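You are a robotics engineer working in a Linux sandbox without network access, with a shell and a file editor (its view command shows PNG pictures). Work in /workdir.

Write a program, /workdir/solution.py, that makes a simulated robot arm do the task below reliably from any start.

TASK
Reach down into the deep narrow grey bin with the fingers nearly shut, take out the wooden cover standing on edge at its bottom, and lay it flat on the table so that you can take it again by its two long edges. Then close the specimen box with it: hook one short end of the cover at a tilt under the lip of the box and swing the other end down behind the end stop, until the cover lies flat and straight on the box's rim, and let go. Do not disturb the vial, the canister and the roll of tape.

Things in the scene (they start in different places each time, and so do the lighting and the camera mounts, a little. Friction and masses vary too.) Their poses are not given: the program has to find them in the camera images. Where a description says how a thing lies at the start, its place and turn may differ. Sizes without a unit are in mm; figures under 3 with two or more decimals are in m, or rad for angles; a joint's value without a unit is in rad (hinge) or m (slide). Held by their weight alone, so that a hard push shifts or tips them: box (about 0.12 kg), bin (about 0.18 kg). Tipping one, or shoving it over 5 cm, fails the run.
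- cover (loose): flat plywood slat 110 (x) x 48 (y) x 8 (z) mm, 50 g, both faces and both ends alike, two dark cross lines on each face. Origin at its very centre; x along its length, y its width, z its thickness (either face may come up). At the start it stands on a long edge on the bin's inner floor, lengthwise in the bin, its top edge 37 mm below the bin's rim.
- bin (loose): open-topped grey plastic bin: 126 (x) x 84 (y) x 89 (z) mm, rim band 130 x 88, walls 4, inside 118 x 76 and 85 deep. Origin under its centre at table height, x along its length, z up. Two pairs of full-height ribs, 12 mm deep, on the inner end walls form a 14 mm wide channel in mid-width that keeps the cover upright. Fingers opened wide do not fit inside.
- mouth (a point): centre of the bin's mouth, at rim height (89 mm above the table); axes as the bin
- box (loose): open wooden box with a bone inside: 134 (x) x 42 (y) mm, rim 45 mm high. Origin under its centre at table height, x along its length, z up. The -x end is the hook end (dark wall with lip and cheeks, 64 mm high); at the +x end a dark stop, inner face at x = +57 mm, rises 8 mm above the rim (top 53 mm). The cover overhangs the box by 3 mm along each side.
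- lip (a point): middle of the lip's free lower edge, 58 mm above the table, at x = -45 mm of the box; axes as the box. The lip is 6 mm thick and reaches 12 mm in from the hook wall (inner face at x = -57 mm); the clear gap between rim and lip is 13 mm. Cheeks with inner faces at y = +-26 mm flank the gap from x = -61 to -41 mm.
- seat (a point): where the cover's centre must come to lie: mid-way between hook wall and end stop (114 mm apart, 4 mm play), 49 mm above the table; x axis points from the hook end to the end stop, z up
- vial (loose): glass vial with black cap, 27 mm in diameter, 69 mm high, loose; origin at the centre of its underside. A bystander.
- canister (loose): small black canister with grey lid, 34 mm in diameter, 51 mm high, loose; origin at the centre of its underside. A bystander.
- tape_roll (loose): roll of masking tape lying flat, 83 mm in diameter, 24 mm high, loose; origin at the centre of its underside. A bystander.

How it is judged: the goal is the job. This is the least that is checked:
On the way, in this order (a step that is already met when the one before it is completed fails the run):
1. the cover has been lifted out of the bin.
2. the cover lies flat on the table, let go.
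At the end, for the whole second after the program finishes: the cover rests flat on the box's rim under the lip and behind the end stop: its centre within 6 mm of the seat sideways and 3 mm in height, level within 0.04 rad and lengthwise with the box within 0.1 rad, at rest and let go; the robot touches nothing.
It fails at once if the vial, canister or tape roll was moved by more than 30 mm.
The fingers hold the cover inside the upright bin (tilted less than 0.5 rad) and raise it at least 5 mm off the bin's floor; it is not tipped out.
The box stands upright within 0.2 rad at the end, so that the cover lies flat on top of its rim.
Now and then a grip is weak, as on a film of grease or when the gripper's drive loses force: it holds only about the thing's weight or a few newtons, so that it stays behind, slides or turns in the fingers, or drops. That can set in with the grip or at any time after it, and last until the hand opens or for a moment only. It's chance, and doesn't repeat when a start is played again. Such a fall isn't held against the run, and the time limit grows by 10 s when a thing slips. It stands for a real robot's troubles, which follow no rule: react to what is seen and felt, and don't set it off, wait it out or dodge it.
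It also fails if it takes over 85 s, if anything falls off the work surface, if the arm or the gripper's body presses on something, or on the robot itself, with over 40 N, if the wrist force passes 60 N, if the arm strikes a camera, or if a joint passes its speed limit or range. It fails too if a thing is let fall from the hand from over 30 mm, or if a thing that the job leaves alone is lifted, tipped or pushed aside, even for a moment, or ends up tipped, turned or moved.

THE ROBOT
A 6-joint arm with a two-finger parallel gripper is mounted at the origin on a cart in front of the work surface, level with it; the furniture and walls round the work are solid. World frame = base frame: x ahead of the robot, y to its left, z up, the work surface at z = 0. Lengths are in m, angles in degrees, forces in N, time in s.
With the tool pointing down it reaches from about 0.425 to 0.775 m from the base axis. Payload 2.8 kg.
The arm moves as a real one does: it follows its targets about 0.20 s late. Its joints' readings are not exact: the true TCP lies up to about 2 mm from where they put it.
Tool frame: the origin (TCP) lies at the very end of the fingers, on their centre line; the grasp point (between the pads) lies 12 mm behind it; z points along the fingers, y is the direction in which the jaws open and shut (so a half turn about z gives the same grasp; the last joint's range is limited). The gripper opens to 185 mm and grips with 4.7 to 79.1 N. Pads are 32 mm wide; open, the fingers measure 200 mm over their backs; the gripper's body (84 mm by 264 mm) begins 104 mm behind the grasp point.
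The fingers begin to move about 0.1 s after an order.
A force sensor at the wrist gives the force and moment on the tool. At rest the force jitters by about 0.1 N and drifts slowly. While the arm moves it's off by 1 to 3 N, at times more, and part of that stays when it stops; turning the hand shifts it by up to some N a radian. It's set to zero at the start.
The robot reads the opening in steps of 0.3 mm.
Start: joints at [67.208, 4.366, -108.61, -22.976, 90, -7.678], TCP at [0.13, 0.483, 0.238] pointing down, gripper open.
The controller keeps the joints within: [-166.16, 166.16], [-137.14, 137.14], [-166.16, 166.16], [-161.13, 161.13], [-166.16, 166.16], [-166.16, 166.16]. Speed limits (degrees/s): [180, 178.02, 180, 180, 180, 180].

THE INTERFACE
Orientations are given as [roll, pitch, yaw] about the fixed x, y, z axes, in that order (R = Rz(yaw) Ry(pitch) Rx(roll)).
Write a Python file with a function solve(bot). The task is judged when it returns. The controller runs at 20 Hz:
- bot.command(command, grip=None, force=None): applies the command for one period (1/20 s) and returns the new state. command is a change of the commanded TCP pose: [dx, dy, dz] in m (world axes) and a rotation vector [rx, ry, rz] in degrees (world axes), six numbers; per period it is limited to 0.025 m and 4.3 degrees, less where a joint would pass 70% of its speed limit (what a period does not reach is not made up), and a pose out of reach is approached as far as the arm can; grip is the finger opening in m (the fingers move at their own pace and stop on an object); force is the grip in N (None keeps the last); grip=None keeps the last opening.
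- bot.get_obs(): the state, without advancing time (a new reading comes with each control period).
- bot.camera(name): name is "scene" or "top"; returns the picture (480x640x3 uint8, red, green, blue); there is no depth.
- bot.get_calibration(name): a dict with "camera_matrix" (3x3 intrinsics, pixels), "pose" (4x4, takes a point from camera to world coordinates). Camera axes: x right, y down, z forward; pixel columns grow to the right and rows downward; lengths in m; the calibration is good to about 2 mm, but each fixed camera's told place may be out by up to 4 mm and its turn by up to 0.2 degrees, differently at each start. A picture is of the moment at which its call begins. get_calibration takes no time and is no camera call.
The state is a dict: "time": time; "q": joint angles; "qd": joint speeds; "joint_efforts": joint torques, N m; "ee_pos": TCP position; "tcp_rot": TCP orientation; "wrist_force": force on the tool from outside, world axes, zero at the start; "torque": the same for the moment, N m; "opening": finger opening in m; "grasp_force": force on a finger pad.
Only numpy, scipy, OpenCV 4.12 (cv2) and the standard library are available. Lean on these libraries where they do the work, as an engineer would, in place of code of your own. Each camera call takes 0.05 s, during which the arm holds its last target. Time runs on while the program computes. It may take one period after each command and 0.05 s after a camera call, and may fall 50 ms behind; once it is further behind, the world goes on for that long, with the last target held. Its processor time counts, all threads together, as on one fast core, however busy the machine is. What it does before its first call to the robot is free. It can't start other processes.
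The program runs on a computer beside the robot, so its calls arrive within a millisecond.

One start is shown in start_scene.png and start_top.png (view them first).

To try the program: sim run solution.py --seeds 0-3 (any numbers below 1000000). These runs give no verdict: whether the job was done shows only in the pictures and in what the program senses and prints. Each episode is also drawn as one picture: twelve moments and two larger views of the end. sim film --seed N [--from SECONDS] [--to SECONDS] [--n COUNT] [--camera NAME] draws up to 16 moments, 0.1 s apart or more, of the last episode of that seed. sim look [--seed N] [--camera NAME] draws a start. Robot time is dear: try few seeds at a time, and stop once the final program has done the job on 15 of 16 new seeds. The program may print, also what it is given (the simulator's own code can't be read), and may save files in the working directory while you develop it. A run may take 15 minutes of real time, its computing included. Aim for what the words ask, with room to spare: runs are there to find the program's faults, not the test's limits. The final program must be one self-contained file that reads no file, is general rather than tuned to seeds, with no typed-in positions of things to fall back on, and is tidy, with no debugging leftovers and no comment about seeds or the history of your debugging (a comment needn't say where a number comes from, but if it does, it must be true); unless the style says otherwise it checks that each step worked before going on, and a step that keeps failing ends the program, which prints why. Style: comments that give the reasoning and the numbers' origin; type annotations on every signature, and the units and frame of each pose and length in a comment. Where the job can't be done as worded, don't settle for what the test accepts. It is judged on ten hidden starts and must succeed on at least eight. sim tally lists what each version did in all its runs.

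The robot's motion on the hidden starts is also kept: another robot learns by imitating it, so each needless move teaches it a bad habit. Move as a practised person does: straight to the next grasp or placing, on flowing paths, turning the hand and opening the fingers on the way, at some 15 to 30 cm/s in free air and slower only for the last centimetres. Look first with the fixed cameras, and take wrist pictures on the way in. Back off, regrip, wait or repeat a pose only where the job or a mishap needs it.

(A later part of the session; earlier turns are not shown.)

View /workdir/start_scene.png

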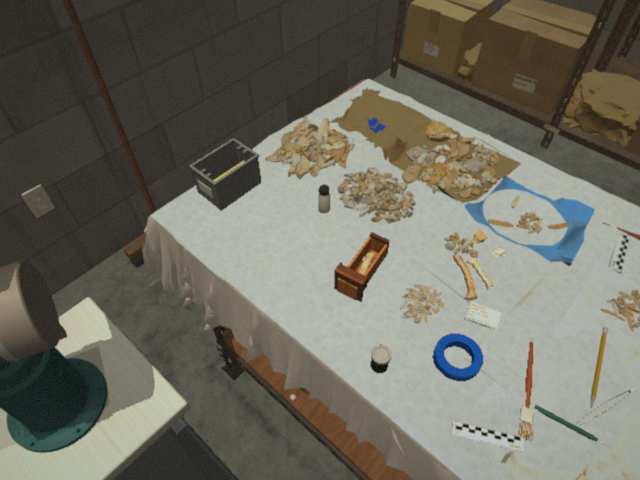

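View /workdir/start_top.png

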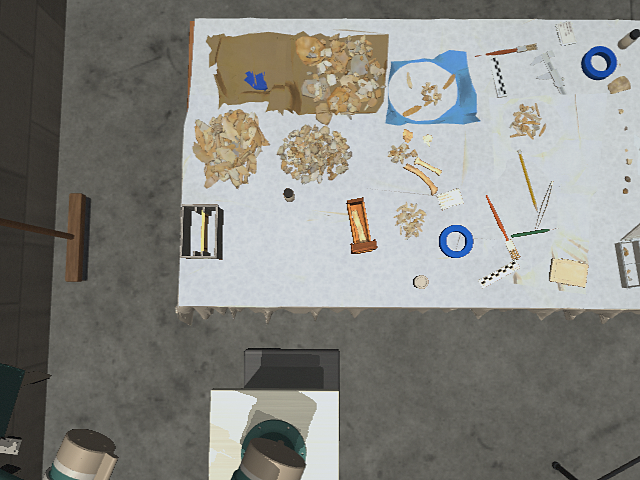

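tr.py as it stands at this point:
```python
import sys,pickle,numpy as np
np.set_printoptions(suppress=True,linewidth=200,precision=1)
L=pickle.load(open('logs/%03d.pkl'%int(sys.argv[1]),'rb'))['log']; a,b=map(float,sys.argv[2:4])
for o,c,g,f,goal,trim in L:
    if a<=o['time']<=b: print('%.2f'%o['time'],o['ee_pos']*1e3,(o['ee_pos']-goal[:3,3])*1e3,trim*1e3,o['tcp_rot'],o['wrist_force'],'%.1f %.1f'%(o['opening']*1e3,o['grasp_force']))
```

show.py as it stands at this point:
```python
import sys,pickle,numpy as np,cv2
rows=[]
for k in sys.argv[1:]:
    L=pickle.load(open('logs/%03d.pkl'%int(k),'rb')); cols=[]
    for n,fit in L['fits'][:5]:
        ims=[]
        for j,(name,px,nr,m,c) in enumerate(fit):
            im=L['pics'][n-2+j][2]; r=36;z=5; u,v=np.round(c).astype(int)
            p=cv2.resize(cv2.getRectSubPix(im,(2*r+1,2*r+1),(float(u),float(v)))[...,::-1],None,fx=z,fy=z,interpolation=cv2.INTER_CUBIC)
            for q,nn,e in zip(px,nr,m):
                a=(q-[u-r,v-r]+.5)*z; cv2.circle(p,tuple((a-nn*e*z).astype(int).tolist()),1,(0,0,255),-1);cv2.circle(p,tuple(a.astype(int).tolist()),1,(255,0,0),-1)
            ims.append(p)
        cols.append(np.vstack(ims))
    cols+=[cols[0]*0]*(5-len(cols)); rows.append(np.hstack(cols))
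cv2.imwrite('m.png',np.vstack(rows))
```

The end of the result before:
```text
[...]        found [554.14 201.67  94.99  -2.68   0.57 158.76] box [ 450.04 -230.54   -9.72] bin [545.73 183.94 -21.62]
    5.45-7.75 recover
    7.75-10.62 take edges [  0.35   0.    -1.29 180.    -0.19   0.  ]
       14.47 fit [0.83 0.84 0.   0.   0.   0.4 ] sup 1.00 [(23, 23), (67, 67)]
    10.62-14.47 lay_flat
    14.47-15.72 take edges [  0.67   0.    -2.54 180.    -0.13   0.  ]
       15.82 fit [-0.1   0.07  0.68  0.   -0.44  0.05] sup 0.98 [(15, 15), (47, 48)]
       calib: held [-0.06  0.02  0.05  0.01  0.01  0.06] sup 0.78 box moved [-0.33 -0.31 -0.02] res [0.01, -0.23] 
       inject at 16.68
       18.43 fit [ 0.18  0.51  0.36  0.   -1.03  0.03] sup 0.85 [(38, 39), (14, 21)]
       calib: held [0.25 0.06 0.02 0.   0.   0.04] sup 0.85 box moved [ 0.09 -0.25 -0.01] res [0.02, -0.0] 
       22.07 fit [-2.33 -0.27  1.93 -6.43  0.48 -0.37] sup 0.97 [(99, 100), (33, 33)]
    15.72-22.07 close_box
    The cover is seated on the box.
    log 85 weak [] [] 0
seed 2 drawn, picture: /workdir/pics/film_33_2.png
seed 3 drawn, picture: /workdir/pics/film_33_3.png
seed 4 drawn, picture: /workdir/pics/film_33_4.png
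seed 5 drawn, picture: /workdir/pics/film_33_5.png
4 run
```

```bash
cd /workdir; python3 tr.py 395 10.4 12.5; echo; python3 tr.py 564 27.9 34; python3 tr.py 564 39.3 45.6 | awk 'NR%4==0'; python3 tr.py 85 19.8 21.2; python3 show.py 564 85
```

View /workdir/pics/film_33_3.png

View /workdir/pics/film_33_2.png

View /workdir/m.png

```text

27.92 [489.7 151.2  54.5] [0.3 1.1 2. ] [-0.3 -1.1 -0.4] [178.5  -4.7 -19.1] [-2.1 -0.6 -0.1] 76.1 0.0
27.97 [489.8 150.8  54.2] [0.4 0.7 1.7] [-0.4 -1.3 -0.4] [178.5  -4.7 -19.1] [-1.8 -0.4  0.2] 76.1 0.0
28.02 [489.8 150.5  54. ] [0.3 0.3 1.5] [-0.4 -1.3 -0.5] [178.5  -4.7 -19.2] [-1.8 -0.5  0.1] 72.1 0.0
28.07 [489.7 150.2  53.8] [ 0.3 -0.   1.3] [-0.5 -1.4 -0.6] [178.5  -4.7 -19.2] [-1.9 -0.7  0.2] 64.3 0.0
28.12 [489.6 149.9  53.7] [ 0.2 -0.3  1.1] [-0.5 -1.4 -0.7] [178.5  -4.7 -19.2] [-1.9 -0.6  0.1] 55.5 0.0
28.17 [489.6 149.7  53.5] [ 0.1 -0.5  1. ] [-0.6 -1.3 -0.8] [178.5  -4.7 -19.2] [-1.7 -1.3  0.8] 47.4 35.3
28.22 [489.6 149.6  53.4] [ 0.2 -0.6  0.9] [-0.6 -1.3 -0.9] [178.5  -4.8 -19.2] [-2.5 -0.2  2.3] 47.4 35.0
28.27 [489.6 149.6  53.4] [ 0.2 -0.6  0.9] [-0.6 -1.2 -1. ] [178.5  -4.8 -19.2] [-3.2 -0.1  3.9] 47.4 35.0
28.32 [489.7 149.6  53.4] [ 0.3 -0.6  0.8] [-0.7 -1.1 -1.1] [178.5  -4.8 -19.2] [-3.5 -0.5  5.2] 47.4 35.0
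28.37 [489.8 149.7  53.4] [ 0.3 -0.5  0.7] [-0.7 -1.  -1.2] [178.5  -4.8 -19.2] [-3.5 -0.7  6.3] 47.4 35.0
28.42 [489.8 149.7  53.4] [ 0.4 -0.6  0.6] [-0.8 -0.9 -1.3] [178.5  -4.9 -19.1] [-3.5 -0.6  6.3] 47.4 35.0
28.47 [489.9 149.6  53.4] [ 0.5 -0.6  0.4] [-0.8 -0.8 -1.4] [178.6  -4.9 -19.1] [-2.9 -0.3  5.2] 47.4 35.0
28.52 [490.  149.6  53.4] [ 0.5 -0.7  0.2] [-0.9 -0.8 -1.5] [178.6  -5.  -18.9] [-2.  -0.1  4.3] 47.4 35.0
28.57 [490.  149.5  53.4] [ 0.5 -0.8 -0.1] [-1.  -0.7 -1.6] [178.7  -5.2 -18.7] [-1.7 -0.1  4.1] 47.4 35.0
28.62 [490.  149.4  53.4] [ 0.4 -1.  -0.4] [-1.1 -0.5 -1.7] [178.7  -5.4 -18.4] [-1.4  0.2  4.3] 47.4 35.0
28.67 [489.9 149.3  53.4] [ 0.3 -1.2 -0.8] [-1.1 -0.4 -1.7] [178.8  -5.6 -18.1] [-1.2  0.2  4.7] 47.4 35.0
28.72 [489.7 149.2  53.4] [ 0.1 -1.4 -1. ] [-1.2 -0.3 -1.7] [178.9  -5.8 -17.7] [-0.9  0.4  4.8] 47.4 35.0
28.77 [489.7 149.1  53.5] [ 0.  -1.5 -1.3] [-1.2 -0.1 -1.6] [178.9  -6.  -17.3] [-1.6  0.9  5.4] 47.4 35.0
28.82 [489.5 149.   53.6] [-0.1 -1.6 -1.5] [-1.2  0.1 -1.5] [179.   -6.3 -16.9] [-1.5  0.7  5.8] 47.4 35.0
28.87 [489.5 149.1  53.9] [-0.2 -1.7 -1.5] [-1.2  0.4 -1.4] [179.1  -6.6 -16.4] [-1.6  0.4  5.7] 47.4 35.0
28.92 [489.4 149.2  54.2] [-0.3 -1.6 -1.5] [-1.2  0.6 -1.3] [179.1  -6.9 -16. ] [-2.2  0.   5.5] 47.4 35.0
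28.97 [489.4 149.3  54.5] [-0.4 -1.6 -1.6] [-1.1  0.8 -1.1] [179.2  -7.2 -15.5] [-2.2 -0.4  5.3] 47.4 35.0
29.02 [489.4 149.5  54.8] [-0.4 -1.5 -1.5] [-1.1  1.  -1. ] [179.3  -7.5 -15. ] [-2.2 -0.5  4.9] 47.4 35.0
29.07 [489.4 149.7  55.2] [-0.5 -1.3 -1.5] [-1.   1.2 -0.9] [179.4  -7.7 -14.6] [-1.8 -1.   4.7] 47.4 35.0
29.12 [489.4 150.   55.5] [-0.5 -1.1 -1.5] [-1.   1.4 -0.8] [179.4  -8.  -14.1] [-1.9 -1.   4.2] 47.4 35.0
29.17 [489.4 150.4  55.9] [-0.5 -0.8 -1.4] [-0.9  1.6 -0.7] [179.5  -8.3 -13.6] [-2.  -0.9  4.1] 47.4 35.0
29.22 [489.3 150.9  56.3] [-0.7 -0.3 -1.3] [-0.8  1.6 -0.6] [179.6  -8.6 -13.1] [-1.9 -1.4  3.9] 47.4 35.0
29.27 [489.3 151.4  56.7] [-0.9  0.1 -1.2] [-0.8  1.7 -0.5] [179.7  -8.9 -12.6] [-1.9 -1.2  3.5] 47.4 35.0
29.32 [489.3 151.8  57. ] [-1.5  0.7 -1.2] [-0.7  1.6 -0.4] [179.7  -9.2 -12.2] [-2.1 -1.   2.9] 47.4 35.0
29.37 [489.5 152.1  57.3] [-2.3  1.1 -1.2] [-0.5  1.5 -0.4] [179.8  -9.4 -11.7] [-2.4 -1.   3.3] 47.4 35.0
29.42 [489.9 152.3  57.5] [-3.3  1.5 -1.2] [-0.3  1.4 -0.3] [179.8  -9.6 -11.4] [-2.9 -0.9  2.8] 47.4 35.0
29.47 [490.6 152.4  57.8] [-4.3  1.9 -1.1] [-0.1  1.2 -0.2] [179.8  -9.8 -11. ] [-2.2 -0.9  2.8] 47.4 35.0
29.52 [491.  152.5  57.7] [-5.8  2.4 -1.4] [ 0.1  1.  -0.1] [179.8  -9.9 -10.8] [-2.7 -0.1  3.8] 47.4 35.0
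29.57 [491.1 152.6  57.4] [-7.6  2.8 -1.9] [0.3 0.7 0. ] [179.7  -9.9 -10.5] [-3.9  0.4  4.2] 47.4 35.0
29.62 [492.4 152.7  57.7] [-8.2  3.2 -1.8] [0.6 0.5 0.2] [179.8 -10.  -10.4] [-3.5 -0.8  1.8] 47.4 35.0
29.67 [495.2 152.6  58.8] [-7.5  3.5 -0.9] [0.8 0.3 0.4] [179.8 -10.2 -10.3] [-2.3 -0.8  0.5] 47.4 35.0
29.72 [497.8 152.2  59.5] [-6.8  3.5 -0.4] [1.  0.1 0.5] [179.9 -10.2 -10.3] [-2.2 -0.2 -0.4] 47.4 35.0
29.77 [500.4 151.6  60. ] [-6.1  3.3 -0.1] [ 1.2 -0.2  0.5] [179.9 -10.3 -10.3] [-2.2 -0.5 -0.8] 47.4 35.0
29.82 [503.  150.9  60.5] [-5.5  2.9  0.2] [ 1.5 -0.4  0.4] [179.9 -10.3 -10.3] [-2.  -0.6 -1.1] 47.4 35.0
29.87 [505.4 150.1  60.9] [-5.   2.4  0.3] [ 1.6 -0.6  0.3] [179.9 -10.3 -10.3] [-2.2 -1.1 -0.9] 47.4 35.0
29.92 [507.8 149.3  61.2] [-4.3  2.   0. ] [ 1.7 -0.8  0.2] [180.  -10.3 -10.4] [-2.2 -1.1 -1.3] 47.4 35.0
29.97 [509.9 148.5  61.6] [-3.6  1.5 -0.9] [ 1.7 -1.   0. ] [180.  -10.3 -10.4] [-2.2 -1.1 -0.6] 47.4 35.0
30.02 [511.7 147.8  61.9] [-2.7  0.9 -2.8] [ 1.7 -1.1 -0. ] [179.9 -10.3 -10.4] [-1.9 -1.1 -0.4] 47.4 35.0
30.07 [512.8 147.1  61.7] [-2.2  0.4 -6.6] [ 1.6 -1.2 -0. ] [179.9 -10.1 -10.4] [-1.3 -0.8 -1.5] 47.4 35.0
30.12 [513.4 146.5  62.3] [ -1.9  -0.2 -11.1] [ 1.5 -1.1  0.2] [179.8  -9.9 -10.4] [-1.7 -0.9 -1.9] 47.4 35.0
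30.17 [513.9 146.1  64.6] [ -1.5  -0.6 -15. ] [ 1.2 -0.9  0.2] [179.8  -9.8 -10.4] [-2.2 -0.5 -1.7] 47.4 35.0
30.22 [514.5 145.9  68.9] [ -1.5  -0.7 -17.6] [ 0.9 -0.7  0.1] [179.8  -9.8 -10.4] [-2.2 -0.3 -1.7] 47.4 35.0
30.27 [515.3 145.8  74.2] [ -2.3  -0.5 -18.4] [ 0.7 -0.6  0.1] [179.8  -9.9 -10.4] [-2.2 -0.9 -1.1] 47.4 35.0
30.32 [516.4 145.9  80.1] [ -3.6   0.  -16.5] [ 0.6 -0.5  0.1] [179.9 -10.  -10.4] [-1.6 -1.  -1.1] 47.4 35.0
30.37 [518.2 145.8  85.8] [ -4.7   0.5 -11.7] [ 0.5 -0.4  0.1] [179.9 -10.1 -10.4] [-2.3 -0.9 -0.2] 47.4 35.0
30.42 [520.4 145.8  90.5] [-5.1  1.  -4.8] [ 0.5 -0.3  0.3] [180.  -10.2 -10.4] [-1.8 -0.7  0.2] 47.4 35.0
30.47 [523.  145.6  93.3] [-4.7  1.2  2.5] [ 0.6 -0.3  0.4] [-180.   -10.4  -10.4] [-2.  -1.1  0.7] 47.4 35.0
30.52 [525.5 145.4  94.4] [-3.3  1.2  9. ] [ 0.6 -0.4  0.1] [-179.9  -10.5  -10.5] [-1.4 -0.4  1.9] 47.4 35.0
30.57 [526.9 145.   92.7] [-2.2  0.8 11.9] [ 0.4 -0.4 -0.1] [-180.   -10.4  -10.5] [-1.6 -1.   0. ] 47.4 35.0
30.62 [527.7 144.6  89.2] [-1.5  0.5 11.6] [ 0.3 -0.5 -0.3] [180.  -10.3 -10.5] [-2.  -0.7 -0.3] 47.4 35.0
30.67 [528.1 144.3  85. ] [-1.   0.2  9. ] [ 0.2 -0.5 -0.5] [180.  -10.2 -10.5] [-2.  -0.8 -0.7] 47.4 35.0
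30.72 [528.6 144.2  81.3] [-0.6  0.   5.8] [ 0.1 -0.5 -0.8] [179.9 -10.1 -10.5] [-2.3 -0.9 -1.1] 47.4 35.0
30.77 [529.  144.1  78.7] [-0.1 -0.   3.2] [ 0.  -0.4 -1. ] [179.9 -10.1 -10.5] [-1.6 -0.9 -1.4] 47.4 35.0
30.82 [529.5 144.2  77.2] [0.4 0.  1.8] [-0.1 -0.4 -1. ] [179.9 -10.2 -10.5] [-1.8 -1.  -1. ] 47.4 35.0
30.87 [530.  144.3  76.6] [0.9 0.1 1.2] [-0.2 -0.4 -1. ] [180.  -10.2 -10.5] [-1.9 -0.7 -0.9] 47.4 35.0
30.92 [530.5 144.3  76.6] [1.4 0.2 1.1] [-0.4 -0.4 -0.9] [180.  -10.3 -10.5] [-1.8 -0.9 -0.8] 47.4 35.0
30.97 [530.9 144.4  76.8] [1.7 0.3 1.3] [-0.6 -0.4 -1. ] [-180.   -10.4  -10.5] [-1.7 -0.9 -0.3] 47.4 35.0
31.02 [530.9 144.4  76.8] [1.7 0.2 1.4] [-0.9 -0.5 -1. ] [-180.   -10.4  -10.5] [-1.6 -0.9 -0.4] 47.4 35.0
31.07 [530.5 144.3  76.6] [1.3 0.2 1.2] [-1.1 -0.5 -1.2] [-180.   -10.4  -10.5] [-1.8 -0.7 -0.8] 47.4 35.0
31.22 [529.2 144.1  75.9] [ 0.  -0.1  0.5] [-1.3 -0.5 -1.3] [-180.   -10.4  -10.5] [-1.9 -0.8 -0.8] 47.4 35.0
31.27 [529.  144.1  75.8] [-0.  -0.1  0.5] [-1.3 -0.5 -1.4] [-180.   -10.4  -10.5] [-1.6 -0.7 -0.8] 47.4 35.0
31.32 [528.7 144.   75.5] [ 0.2 -0.3  0.7] [-1.3 -0.5 -1.4] [-180.   -10.3  -10.5] [-1.7 -1.  -0.5] 47.4 35.0
31.37 [528.4 144.   75.1] [ 0.9 -0.5  1.3] [-1.3 -0.5 -1.4] [-180.   -10.3  -10.5] [-1.6 -0.6 -0.4] 47.4 35.0
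31.42 [527.9 143.9  74.6] [ 1.9 -0.9  2.3] [-1.2 -0.4 -1.5] [-180.   -10.4  -10.5] [-1.8 -0.8 -0.2] 47.4 35.0
31.47 [527.2 143.8  73.8] [ 3.2 -1.4  3.4] [-1.3 -0.3 -1.5] [-180.   -10.4  -10.5] [-1.5 -0.7 -0.4] 47.4 35.0
31.52 [526.1 143.6  72.6] [ 4.4 -2.   4.4] [-1.4 -0.2 -1.7] [-180.   -10.4  -10.5] [-1.4 -0.8 -0.5] 47.4 35.0
31.57 [524.5 143.6  70.9] [ 5.2 -2.4  4.8] [-1.5 -0.  -1.8] [-179.9  -10.4  -10.6] [-1.7 -1.4 -0.4] 47.4 35.0
31.62 [522.4 144.1  68.8] [ 5.5 -2.3  4.6] [-1.7  0.2 -2. ] [-179.9  -10.4  -10.7] [-1.6 -1.3 -0.4] 47.4 35.0
31.67 [520.  144.9  66.5] [ 5.2 -2.   3.8] [-1.8  0.4 -2. ] [-179.9  -10.3  -10.7] [-1.3 -1.1 -0.5] 47.4 35.0
31.72 [517.4 145.8  64.4] [ 4.8 -1.4  2.6] [-1.9  0.6 -2. ] [-179.9  -10.3  -10.7] [-1.8 -0.4 -0.7] 47.4 35.0
31.77 [514.8 146.5  62.6] [ 4.3 -1.1  1.3] [-1.9  0.7 -1.9] [-179.9  -10.3  -10.7] [-1.6 -1.1 -1.2] 47.4 35.0
31.82 [512.5 147.3  61.3] [ 3.9 -0.8  0.2] [-1.8  0.7 -1.7] [-180.   -10.3  -10.7] [-1.4 -1.1 -0.9] 47.4 35.0
31.87 [510.3 148.   60.5] [ 3.7 -0.5 -0.4] [-1.7  0.7 -1.5] [-180.   -10.3  -10.6] [-1.8 -0.7 -1.1] 47.4 35.0
31.92 [508.2 148.6  60.1] [ 3.6 -0.2 -0.7] [-1.5  0.6 -1.3] [-180.   -10.3  -10.6] [-1.7 -0.6 -0.5] 47.4 35.0
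31.97 [506.2 149.1  59.5] [ 3.6 -0.  -1.1] [-1.4  0.5 -1.1] [180.  -10.3 -10.6] [-2.1 -0.5 -1. ] 47.4 35.0
32.02 [504.3 149.5  59. ] [ 3.6  0.  -1.5] [-1.2  0.4 -0.8] [180.  -10.3 -10.6] [-1.5 -0.5  1.4] 47.4 35.0
32.07 [502.5 149.8  58.6] [ 3.8 -0.  -1.7] [-1.1  0.3 -0.6] [179.9 -10.3 -10.6] [-0.7 -0.7  2.3] 47.4 35.0
32.12 [500.8 150.2  58.6] [ 4.  -0.1 -1.6] [-0.9  0.1 -0.4] [179.9 -10.3 -10.6] [-1.  -0.9  2. ] 47.4 35.0
32.17 [498.9 150.5  58.8] [ 4.1 -0.1 -1.3] [-0.8  0.  -0.2] [179.9 -10.3 -10.6] [-1.1 -0.3  1.5] 47.4 35.0
32.22 [497.  150.7  59. ] [ 4.1 -0.2 -0.9] [-0.8 -0.1  0.1] [179.9 -10.3 -10.6] [-1.2 -0.5  0.7] 47.4 35.0
32.27 [495.  151.   59.2] [ 4.1 -0.4 -0.6] [-0.7 -0.2  0.3] [179.9 -10.3 -10.6] [-1.3 -0.7  0. ] 47.4 35.0
32.32 [493.  151.3  59.4] [ 4.1 -0.4 -0.3] [-0.6 -0.2  0.4] [180.  -10.3 -10.6] [-1.6 -0.4 -0.5] 47.4 35.0
32.37 [491.2 151.5  59.7] [ 4.2 -0.6  0.1] [-0.5 -0.3  0.5] [179.9 -10.4 -10.6] [-1.4 -0.6 -0.6] 47.4 35.0
32.42 [489.4 151.8  59.9] [ 4.3 -0.6  0.5] [-0.5 -0.3  0.6] [180.  -10.4 -10.6] [-1.6 -0.7 -0.5] 47.4 35.0
32.47 [487.7 152.1  60.1] [ 4.3 -0.7  0.9] [-0.5 -0.4  0.5] [180.  -10.4 -10.6] [-1.8 -0.7 -0.7] 47.4 35.0
32.52 [485.9 152.3  60.1] [ 3.9 -0.7  1.2] [-0.5 -0.4  0.5] [180.  -10.3 -10.6] [-1.8 -0.6 -0.5] 47.4 35.0
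32.57 [484.3 152.5  59.9] [ 3.2 -0.7  1.5] [-0.4 -0.4  0.3] [179.9 -10.3 -10.6] [-2.  -0.7 -1.3] 47.4 35.0
32.62 [483.6 152.6  60.4] [ 3.  -0.7  2.4] [-0.4 -0.4  0.2] [179.9 -10.3 -10.6] [-2.3 -0.9 -1.1] 47.4 35.0
32.67 [483.  152.5  60.6] [ 2.8 -0.9  3.2] [-0.4 -0.4 -0. ] [179.9 -10.2 -10.6] [-1.1 -1.1  0.5] 47.4 35.0
32.72 [480.7 152.7  59.2] [ 0.6 -0.7  2.4] [-0.5 -0.3 -0.2] [179.9  -9.7 -10.6] [-1.5 -0.6 -0.2] 47.4 35.0
32.77 [478.4 153.2  57.6] [-1.7 -0.2  1.3] [-0.4 -0.2 -0.4] [179.8  -9.  -10.6] [-1.8 -1.1  1.5] 47.4 35.0
32.82 [477.6 153.9  56.9] [-2.3  0.5  1.2] [-0.1 -0.3 -0.5] [179.8  -8.6 -10.5] [-1.6 -1.   2.4] 47.4 35.0
32.87 [477.6 154.4  56.4] [-2.3  0.9  1.4] [ 0.1 -0.3 -0.5] [179.8  -8.1 -10.6] [-1.9 -1.5  2.5] 47.4 35.0
32.92 [477.6 154.6  55.9] [-2.2  1.2  1.5] [ 0.3 -0.5 -0.5] [179.8  -7.6 -10.5] [-2.1 -1.9  2.9] 47.4 35.0
32.97 [477.7 154.7  55.3] [-2.   1.2  1.5] [ 0.5 -0.7 -0.5] [179.8  -7.1 -10.5] [-1.8 -1.6  3.2] 47.4 35.0
33.02 [477.8 154.7  54.7] [-1.8  1.2  1.5] [ 0.8 -0.9 -0.5] [179.8  -6.6 -10.5] [-1.8 -1.8  3.8] 47.4 35.0
33.07 [477.9 154.7  54.1] [-1.6  1.2  1.5] [ 1.  -1.1 -0.5] [179.8  -6.  -10.5] [-2.3 -1.9  4. ] 47.4 35.0
33.12 [478.1 154.6  53.5] [-1.4  1.1  1.5] [ 1.2 -1.3 -0.5] [179.8  -5.4 -10.5] [-2.5 -1.5  4.4] 47.4 35.0
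33.17 [478.6 154.7  53.3] [-0.8  1.2  1.9] [ 1.4 -1.4 -0.6] [179.9  -4.9 -10.5] [-5.  -1.2 11.5] 47.4 35.0
33.22 [479.2 154.8  53.2] [-0.1  1.2  2.5] [0. 0. 0.] [179.9  -4.5 -10.5] [-4.8 -1.1 12.3] 47.4 35.1
33.27 [479.9 154.8  53.6] [ 1.8  0.2 -1.7] [-0.1 -0.1 -0.1] [179.9  -4.3 -10.5] [-0.4 -1.4 -0.6] 47.4 35.0
33.32 [479.9 154.9  54.1] [ 1.9  0.2 -1.2] [-0.3 -0.1 -0.1] [179.9  -4.3 -10.5] [-1.1 -0.6  0.2] 47.4 35.0
33.37 [479.6 154.9  54.4] [ 1.5  0.3 -0.9] [-0.5 -0.2 -0.2] [180.   -4.4 -10.5] [-1.3 -0.7 -0.9] 47.4 35.0
33.42 [479.1 154.8  54.7] [ 1.   0.2 -0.5] [-0.7 -0.2 -0.2] [180.   -4.6 -10.5] [-1.4 -0.8 -0.6] 47.4 35.0
33.47 [478.4 154.6  54.9] [ 0.4 -0.  -0.4] [-0.8 -0.3 -0.2] [179.9  -4.7 -10.6] [-1.5 -0.7 -0.5] 47.4 35.0
33.52 [478.  154.6  55. ] [-0.1 -0.1 -0.2] [-0.8 -0.3 -0.2] [179.9  -4.8 -10.6] [-2.  -0.7  0.1] 51.5 0.0
33.57 [477.8 154.5  55.2] [-0.3 -0.1 -0. ] [-0.8 -0.3 -0.2] [179.9  -4.9 -10.6] [-2.1 -0.6 -0.1] 59.0 0.0
33.62 [477.7 154.5  55.4] [-0.4 -0.1  0.1] [-0.7 -0.3 -0.2] [179.9  -4.9 -10.6] [-1.9 -0.6  0.2] 64.9 0.0
33.67 [477.6 154.6  55.5] [-0.4 -0.1  0.3] [-0.7 -0.2 -0.3] [179.9  -5.  -10.6] [-1.9 -0.6  0.2] 66.8 0.0
33.72 [477.6 154.6  55.6] [-0.5 -0.  -0.1] [-0.6 -0.2 -0.3] [179.9  -5.  -10.5] [-1.9 -0.7  0.1] 67.7 0.0
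33.77 [477.7 154.7  55.9] [-0.4  0.  -1.5] [-0.5 -0.2 -0.4] [179.9  -5.  -10.5] [-1.8 -0.7 -0.2] 68.0 0.0
33.82 [478.1 154.8  57. ] [-0.   0.2 -3.6] [-0.5 -0.2 -0.4] [179.9  -5.1 -10.5] [-1.9 -0.6 -0.4] 68.0 0.0
33.87 [477.7 154.8  58.3] [-0.3  0.1 -7.1] [-0.5 -0.3 -0.3] [179.9  -5.1 -10.5] [-1.8 -0.6 -0.3] 68.0 0.0
33.92 [476.2 154.4  59.7] [ -1.9  -0.2 -12.1] [-0.4 -0.2 -0.3] [179.8  -4.9 -10.5] [-2.1 -0.9 -1.1] 68.0 0.0
33.97 [474.8 154.2  62.5] [ -3.3  -0.5 -16.8] [-0.3 -0.2 -0.2] [179.7  -4.7 -10.5] [-1.8 -1.4 -1.6] 68.0 0.0
39.47 [478.4 154.3  52.5] [ 0.2 -0.5  1. ] [-0.5 -1.4 -0.8] [-179.5   -4.7  -10.1] [-1.6 -1.3  0.4] 47.7 35.2
39.67 [478.5 154.1  52.2] [ 0.3 -0.7  0.6] [-0.7 -1.1 -1.2] [-179.6   -4.8  -10.1] [-1.3 -0.6  1.6] 47.7 19.3
39.87 [478.1 153.8  51.6] [-0.2 -1.7 -0.8] [-0.7 -0.6 -1.3] [-179.6   -5.    -9.5] [-1.5 -0.4  0.5] 47.7 16.0
40.07 [478.1 154.   52. ] [-0.3 -2.5 -1.6] [-0.6  0.3 -0.9] [-179.6   -5.7   -8. ] [-1.7 -1.  -0.5] 47.7 16.0
40.27 [478.2 156.9  53.7] [-0.4 -0.6 -1.1] [-0.4  1.  -0.4] [-179.6   -6.6   -5.8] [-1.5 -0.7 -0.8] 47.7 16.0
40.47 [478.4 159.   55.3] [-0.3  0.5 -0.5] [-0.3  0.7 -0.3] [-179.7   -7.5   -3.7] [-1.8 -0.6 -0.9] 47.7 16.0
40.67 [478.6 159.9  56.6] [-0.2  0.4 -0.4] [-0.2  0.  -0.4] [-179.7   -8.5   -1.6] [-1.2 -0.6 -0.6] 47.7 16.0
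40.87 [478.9 160.3  57.6] [-0.6 -0.2 -0.6] [-0.1 -0.4 -0.6] [-179.9   -9.4    0.5] [-1.2 -0.8 -0.7] 47.7 16.0
41.07 [480.1 160.5  57.7] [-5.  -0.5 -1.3] [ 0.2 -0.5 -0.5] [180.   -9.9   2. ] [-1.4 -1.1 -0.6] 47.7 16.0
41.27 [486.8 161.9  59.5] [-6.2  0.6 -0.3] [ 1.1 -0.5  0.1] [179.9 -10.3   2.6] [-1.5 -1.1 -0.2] 47.7 16.0
41.47 [496.5 162.2  61. ] [-4.5  0.5  0.4] [ 1.7 -1.2 -0.3] [179.9 -10.4   2.7] [-1.5 -0.6 -1.2] 47.7 16.0
41.67 [503.7 161.1  61.4] [-2.2 -0.8 -6. ] [ 1.4 -1.3 -0.5] [179.9 -10.2   2.6] [-1.3 -0.9 -0.9] 47.7 16.0
41.87 [506.  160.8  72.5] [ -2.2  -1.2 -19. ] [ 0.7 -0.6 -0.1] [179.9  -9.9   2.5] [-2.3 -0.9 -1.9] 47.7 16.0
42.07 [513.4 162.1  92.5] [-5.1 -0.4  0.7] [ 0.6 -0.2  0.3] [179.9 -10.4   2.5] [-2.3 -0.3  0.9] 47.7 16.0
42.27 [519.2 162.5  85.7] [-1.2 -0.   9.4] [ 0.2 -0.3 -0.6] [180.  -10.2   2.5] [-0.8 -1.3 -0.3] 47.7 16.0
42.47 [520.8 162.7  76.4] [0.4 0.1 0.9] [-0.  -0.3 -0.9] [180.  -10.2   2.5] [-1.5 -0.8 -1.1] 47.7 16.0
42.67 [522.1 163.   76.9] [1.8 0.4 1.4] [-0.7 -0.4 -0.8] [-180.   -10.5    2.5] [-1.3 -1.  -0.4] 47.7 16.0
42.97 [520.1 162.5  75.8] [0.3 0.  1. ] [-1.2 -0.6 -1.3] [180.  -10.4   2.5] [-1.5 -0.9 -0.4] 47.7 16.0
43.17 [517.4 162.   72.7] [ 4.1 -0.4  5. ] [-1.3 -0.5 -1.8] [-180.   -10.4    2.5] [-1.3 -0.9  0.2] 47.7 16.0
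43.37 [509.4 160.8  63.4] [ 5.1 -1.4  3.5] [-1.9  0.  -2.3] [-180.   -10.3    2.4] [-1.2 -0.5 -1. ] 47.7 16.0
43.57 [500.  162.2  57.6] [ 3.8  0.3 -0.7] [-1.7  0.7 -1.6] [-179.9  -10.3    2.4] [-1.7 -0.9 -0.7] 47.7 16.0
43.77 [491.7 162.7  55.6] [ 3.4  1.2 -2.2] [-1.1  0.3 -0.7] [-180.   -10.2    2.5] [-1.5 -0.6 -0.5] 47.7 16.0
43.97 [484.5 162.1  56.5] [ 4.2  0.9 -0.7] [-0.4 -0.3  0.2] [180.  -10.3   2.5] [-1.1 -1.1 -0.9] 47.7 16.0
44.17 [477.5 161.3  57.7] [4.6 0.4 1.1] [-0.4 -0.6  0.4] [180.  -10.4   2.5] [-1.2 -0.7 -0.9] 47.7 16.0
44.37 [472.2 160.5  57.5] [ 2.1 -0.3  2.8] [-0.6 -0.6 -0.2] [179.9  -9.9   2.5] [-1.1 -0.3 -0. ] 47.7 16.0
44.57 [466.9 160.5  53. ] [-2.8 -0.2  0.7] [ 0.1 -0.2 -0.4] [179.8  -7.7   2.5] [-1.6 -0.7 -0.6] 47.7 16.0
44.77 [466.9 162.   50.8] [-2.4  1.3  0.9] [ 1.  -0.4 -0.1] [179.8  -5.6   2.5] [-1.3 -1.  -0.3] 47.7 16.0
44.97 [467.2 161.9  48.7] [-1.6  1.2  1.1] [ 1.9 -1.2  0.2] [179.8  -3.3   2.6] [-1.8 -1.  -0.7] 47.7 16.0
45.17 [468.3 161.4  47.3] [-0.3  0.7  1.1] [ 2.7 -1.8  0.2] [179.8  -1.4   2.6] [-1.6 -0.4  0.9] 47.7 16.0
45.37 [469.9 160.4  46.8] [ 1.4 -0.3  0.7] [ 2.6 -2.1  0. ] [179.9  -0.6   2.5] [-1.9 -0.2  0.6] 47.7 16.0
45.57 [470.7 159.3  46.6] [ 2.1 -1.4  0.6] [ 1.7 -1.6 -0.3] [179.9  -0.4   2.5] [-1.3 -0.8  0. ] 51.8 0.0
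19.82 [ 461.3 -233.4   57.8] [ 4.1 -0.9  1.2] [-0.6 -0.6  0.3] [-180.   -10.2   -9.9] [ 2.  -1.2 -0.4] 47.7 35.0
19.88 [ 459.6 -232.9   57.6] [ 3.4 -0.6  1.4] [-0.6 -0.6  0.2] [-180.   -10.1   -9.9] [ 1.5 -0.7 -0.8] 47.7 35.0
19.93 [ 458.7 -232.7   57.9] [ 3.1 -0.4  2.2] [-0.6 -0.6  0. ] [-180.   -10.    -9.9] [ 1.6 -1.1 -1.1] 47.7 35.0
19.98 [ 458.2 -232.5   58.3] [ 3.  -0.3  3.1] [-0.7 -0.6 -0.2] [-179.9  -10.    -9.9] [ 2.8 -1.3  0.8] 47.7 35.0
20.02 [ 456. -232.   57.] [0.9 0.1 2.3] [-0.8 -0.6 -0.4] [-179.9   -9.5   -9.9] [ 2.2 -1.3  0.7] 47.7 35.0
20.07 [ 453.5 -231.6   55.1] [-1.4  0.6  1.1] [-0.7 -0.6 -0.6] [-179.8   -8.8   -9.9] [ 0.8 -1.  -0.7] 47.7 35.0
20.12 [ 452.4 -231.9   54.2] [-2.5  0.2  0.7] [-0.4 -0.8 -0.6] [-179.8   -8.3   -9.9] [ 1.7 -1.1  0.9] 47.7 35.0
20.18 [ 452.3 -232.4   53.8] [-2.5 -0.3  0.9] [-0.2 -0.8 -0.5] [-179.9   -7.9   -9.9] [ 2.3 -1.2  1. ] 47.7 35.0
20.23 [ 452.2 -232.7   53.3] [-2.4 -0.7  1. ] [ 0.  -0.8 -0.4] [-179.9   -7.4   -9.9] [ 2.2 -0.9  1. ] 47.7 35.0
20.27 [ 452.3 -232.9   52.7] [-2.3 -0.8  1.1] [ 0.2 -0.7 -0.4] [-179.9   -6.9  -10. ] [ 2.4 -0.8  1. ] 47.7 35.0
20.32 [ 452.3 -233.    52.2] [-2.1 -0.9  1.1] [ 0.5 -0.6 -0.4] [-179.9   -6.3  -10. ] [ 2.7 -0.8  1.3] 47.7 35.0
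20.38 [ 452.4 -233.    51.6] [-2.  -1.   1.1] [ 0.7 -0.4 -0.3] [-179.9   -5.8  -10. ] [ 2.5 -0.7  1.5] 47.7 35.0
20.43 [ 452.5 -233.    51.1] [-1.8 -1.   1.2] [ 0.9 -0.3 -0.3] [-179.9   -5.2  -10. ] [ 2.2 -1.   1.4] 47.7 35.0
20.48 [ 452.6 -232.9   50.5] [-1.6 -1.   1.2] [ 1.1 -0.2 -0.3] [-179.9   -4.6  -10. ] [ 2.  -0.8  1.9] 47.7 35.0
20.52 [ 453.  -233.2   50.4] [-1.1 -1.2  1.7] [ 1.4 -0.  -0.2] [-179.9   -4.1  -10. ] [ 0.5 -0.5  7.5] 47.7 35.0
20.57 [ 453.6 -233.4   50.4] [-0.4 -1.5  2.3] [0. 0. 0.] [-180.    -3.7  -10. ] [ 0.6 -0.6  8.2] 47.7 35.0
20.62 [ 454.5 -233.7   51. ] [ 1.9 -0.7 -1.3] [-0.   0.1 -0.1] [-180.    -3.5   -9.9] [ 3.5 -0.9  1.3] 47.7 35.0
20.68 [ 454.5 -233.7   51.6] [ 1.9 -0.7 -0.8] [-0.3  0.2 -0.2] [180.   -3.5  -9.9] [ 3.2 -1.9  0.4] 47.7 35.0
20.73 [ 454.  -233.4   51.8] [ 1.3 -0.4 -0.6] [-0.5  0.3 -0.3] [179.9  -3.6  -9.9] [ 2.5 -2.  -0.4] 47.7 35.0
20.77 [ 453.5 -232.8   52. ] [ 0.8  0.2 -0.3] [-0.6  0.4 -0.3] [179.9  -3.8  -9.9] [ 2.4 -1.4 -0.7] 47.7 35.0
20.82 [ 452.9 -232.1   52. ] [ 0.3  1.  -0.3] [-0.7  0.4 -0.4] [180.   -3.9  -9.9] [ 2.  -1.3 -0.8] 47.7 35.0
20.88 [ 452.6 -231.7   52.1] [-0.1  1.3 -0.2] [-0.8  0.2 -0.4] [-180.    -4.    -9.9] [ 2.4 -1.3  0.1] 51.8 0.0
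20.93 [ 452.5 -231.7   52.3] [-0.2  1.3 -0.1] [-0.7  0.  -0.4] [-180.    -4.    -9.9] [ 2.3 -1.3  0.2] 59.3 0.0
20.98 [ 452.4 -231.8   52.5] [-0.3  1.2  0.1] [-0.7 -0.2 -0.4] [-180.    -4.1   -9.9] [ 2.3 -1.3  0.2] 64.9 0.0
21.02 [ 452.3 -231.9   52.6] [-0.3  1.1  0.2] [-0.7 -0.3 -0.5] [-180.    -4.2   -9.9] [ 2.3 -1.3  0.4] 67.1 0.0
21.07 [ 452.3 -232.1   52.6] [-0.3  0.9 -0.3] [-0.6 -0.5 -0.5] [-180.    -4.2   -9.9] [ 2.5 -1.5  0.1] 67.7 0.0
21.12 [ 452.3 -232.4   52.9] [-0.3  0.6 -1.6] [-0.6 -0.6 -0.5] [-180.    -4.2   -9.9] [ 2.7 -1.5 -0. ] 68.0 0.0
21.18 [ 452.6 -232.8   53.9] [-0.1  0.2 -3.8] [-0.5 -0.7 -0.5] [180.   -4.3  -9.9] [ 2.9 -1.5  0.6] 68.0 0.0
```

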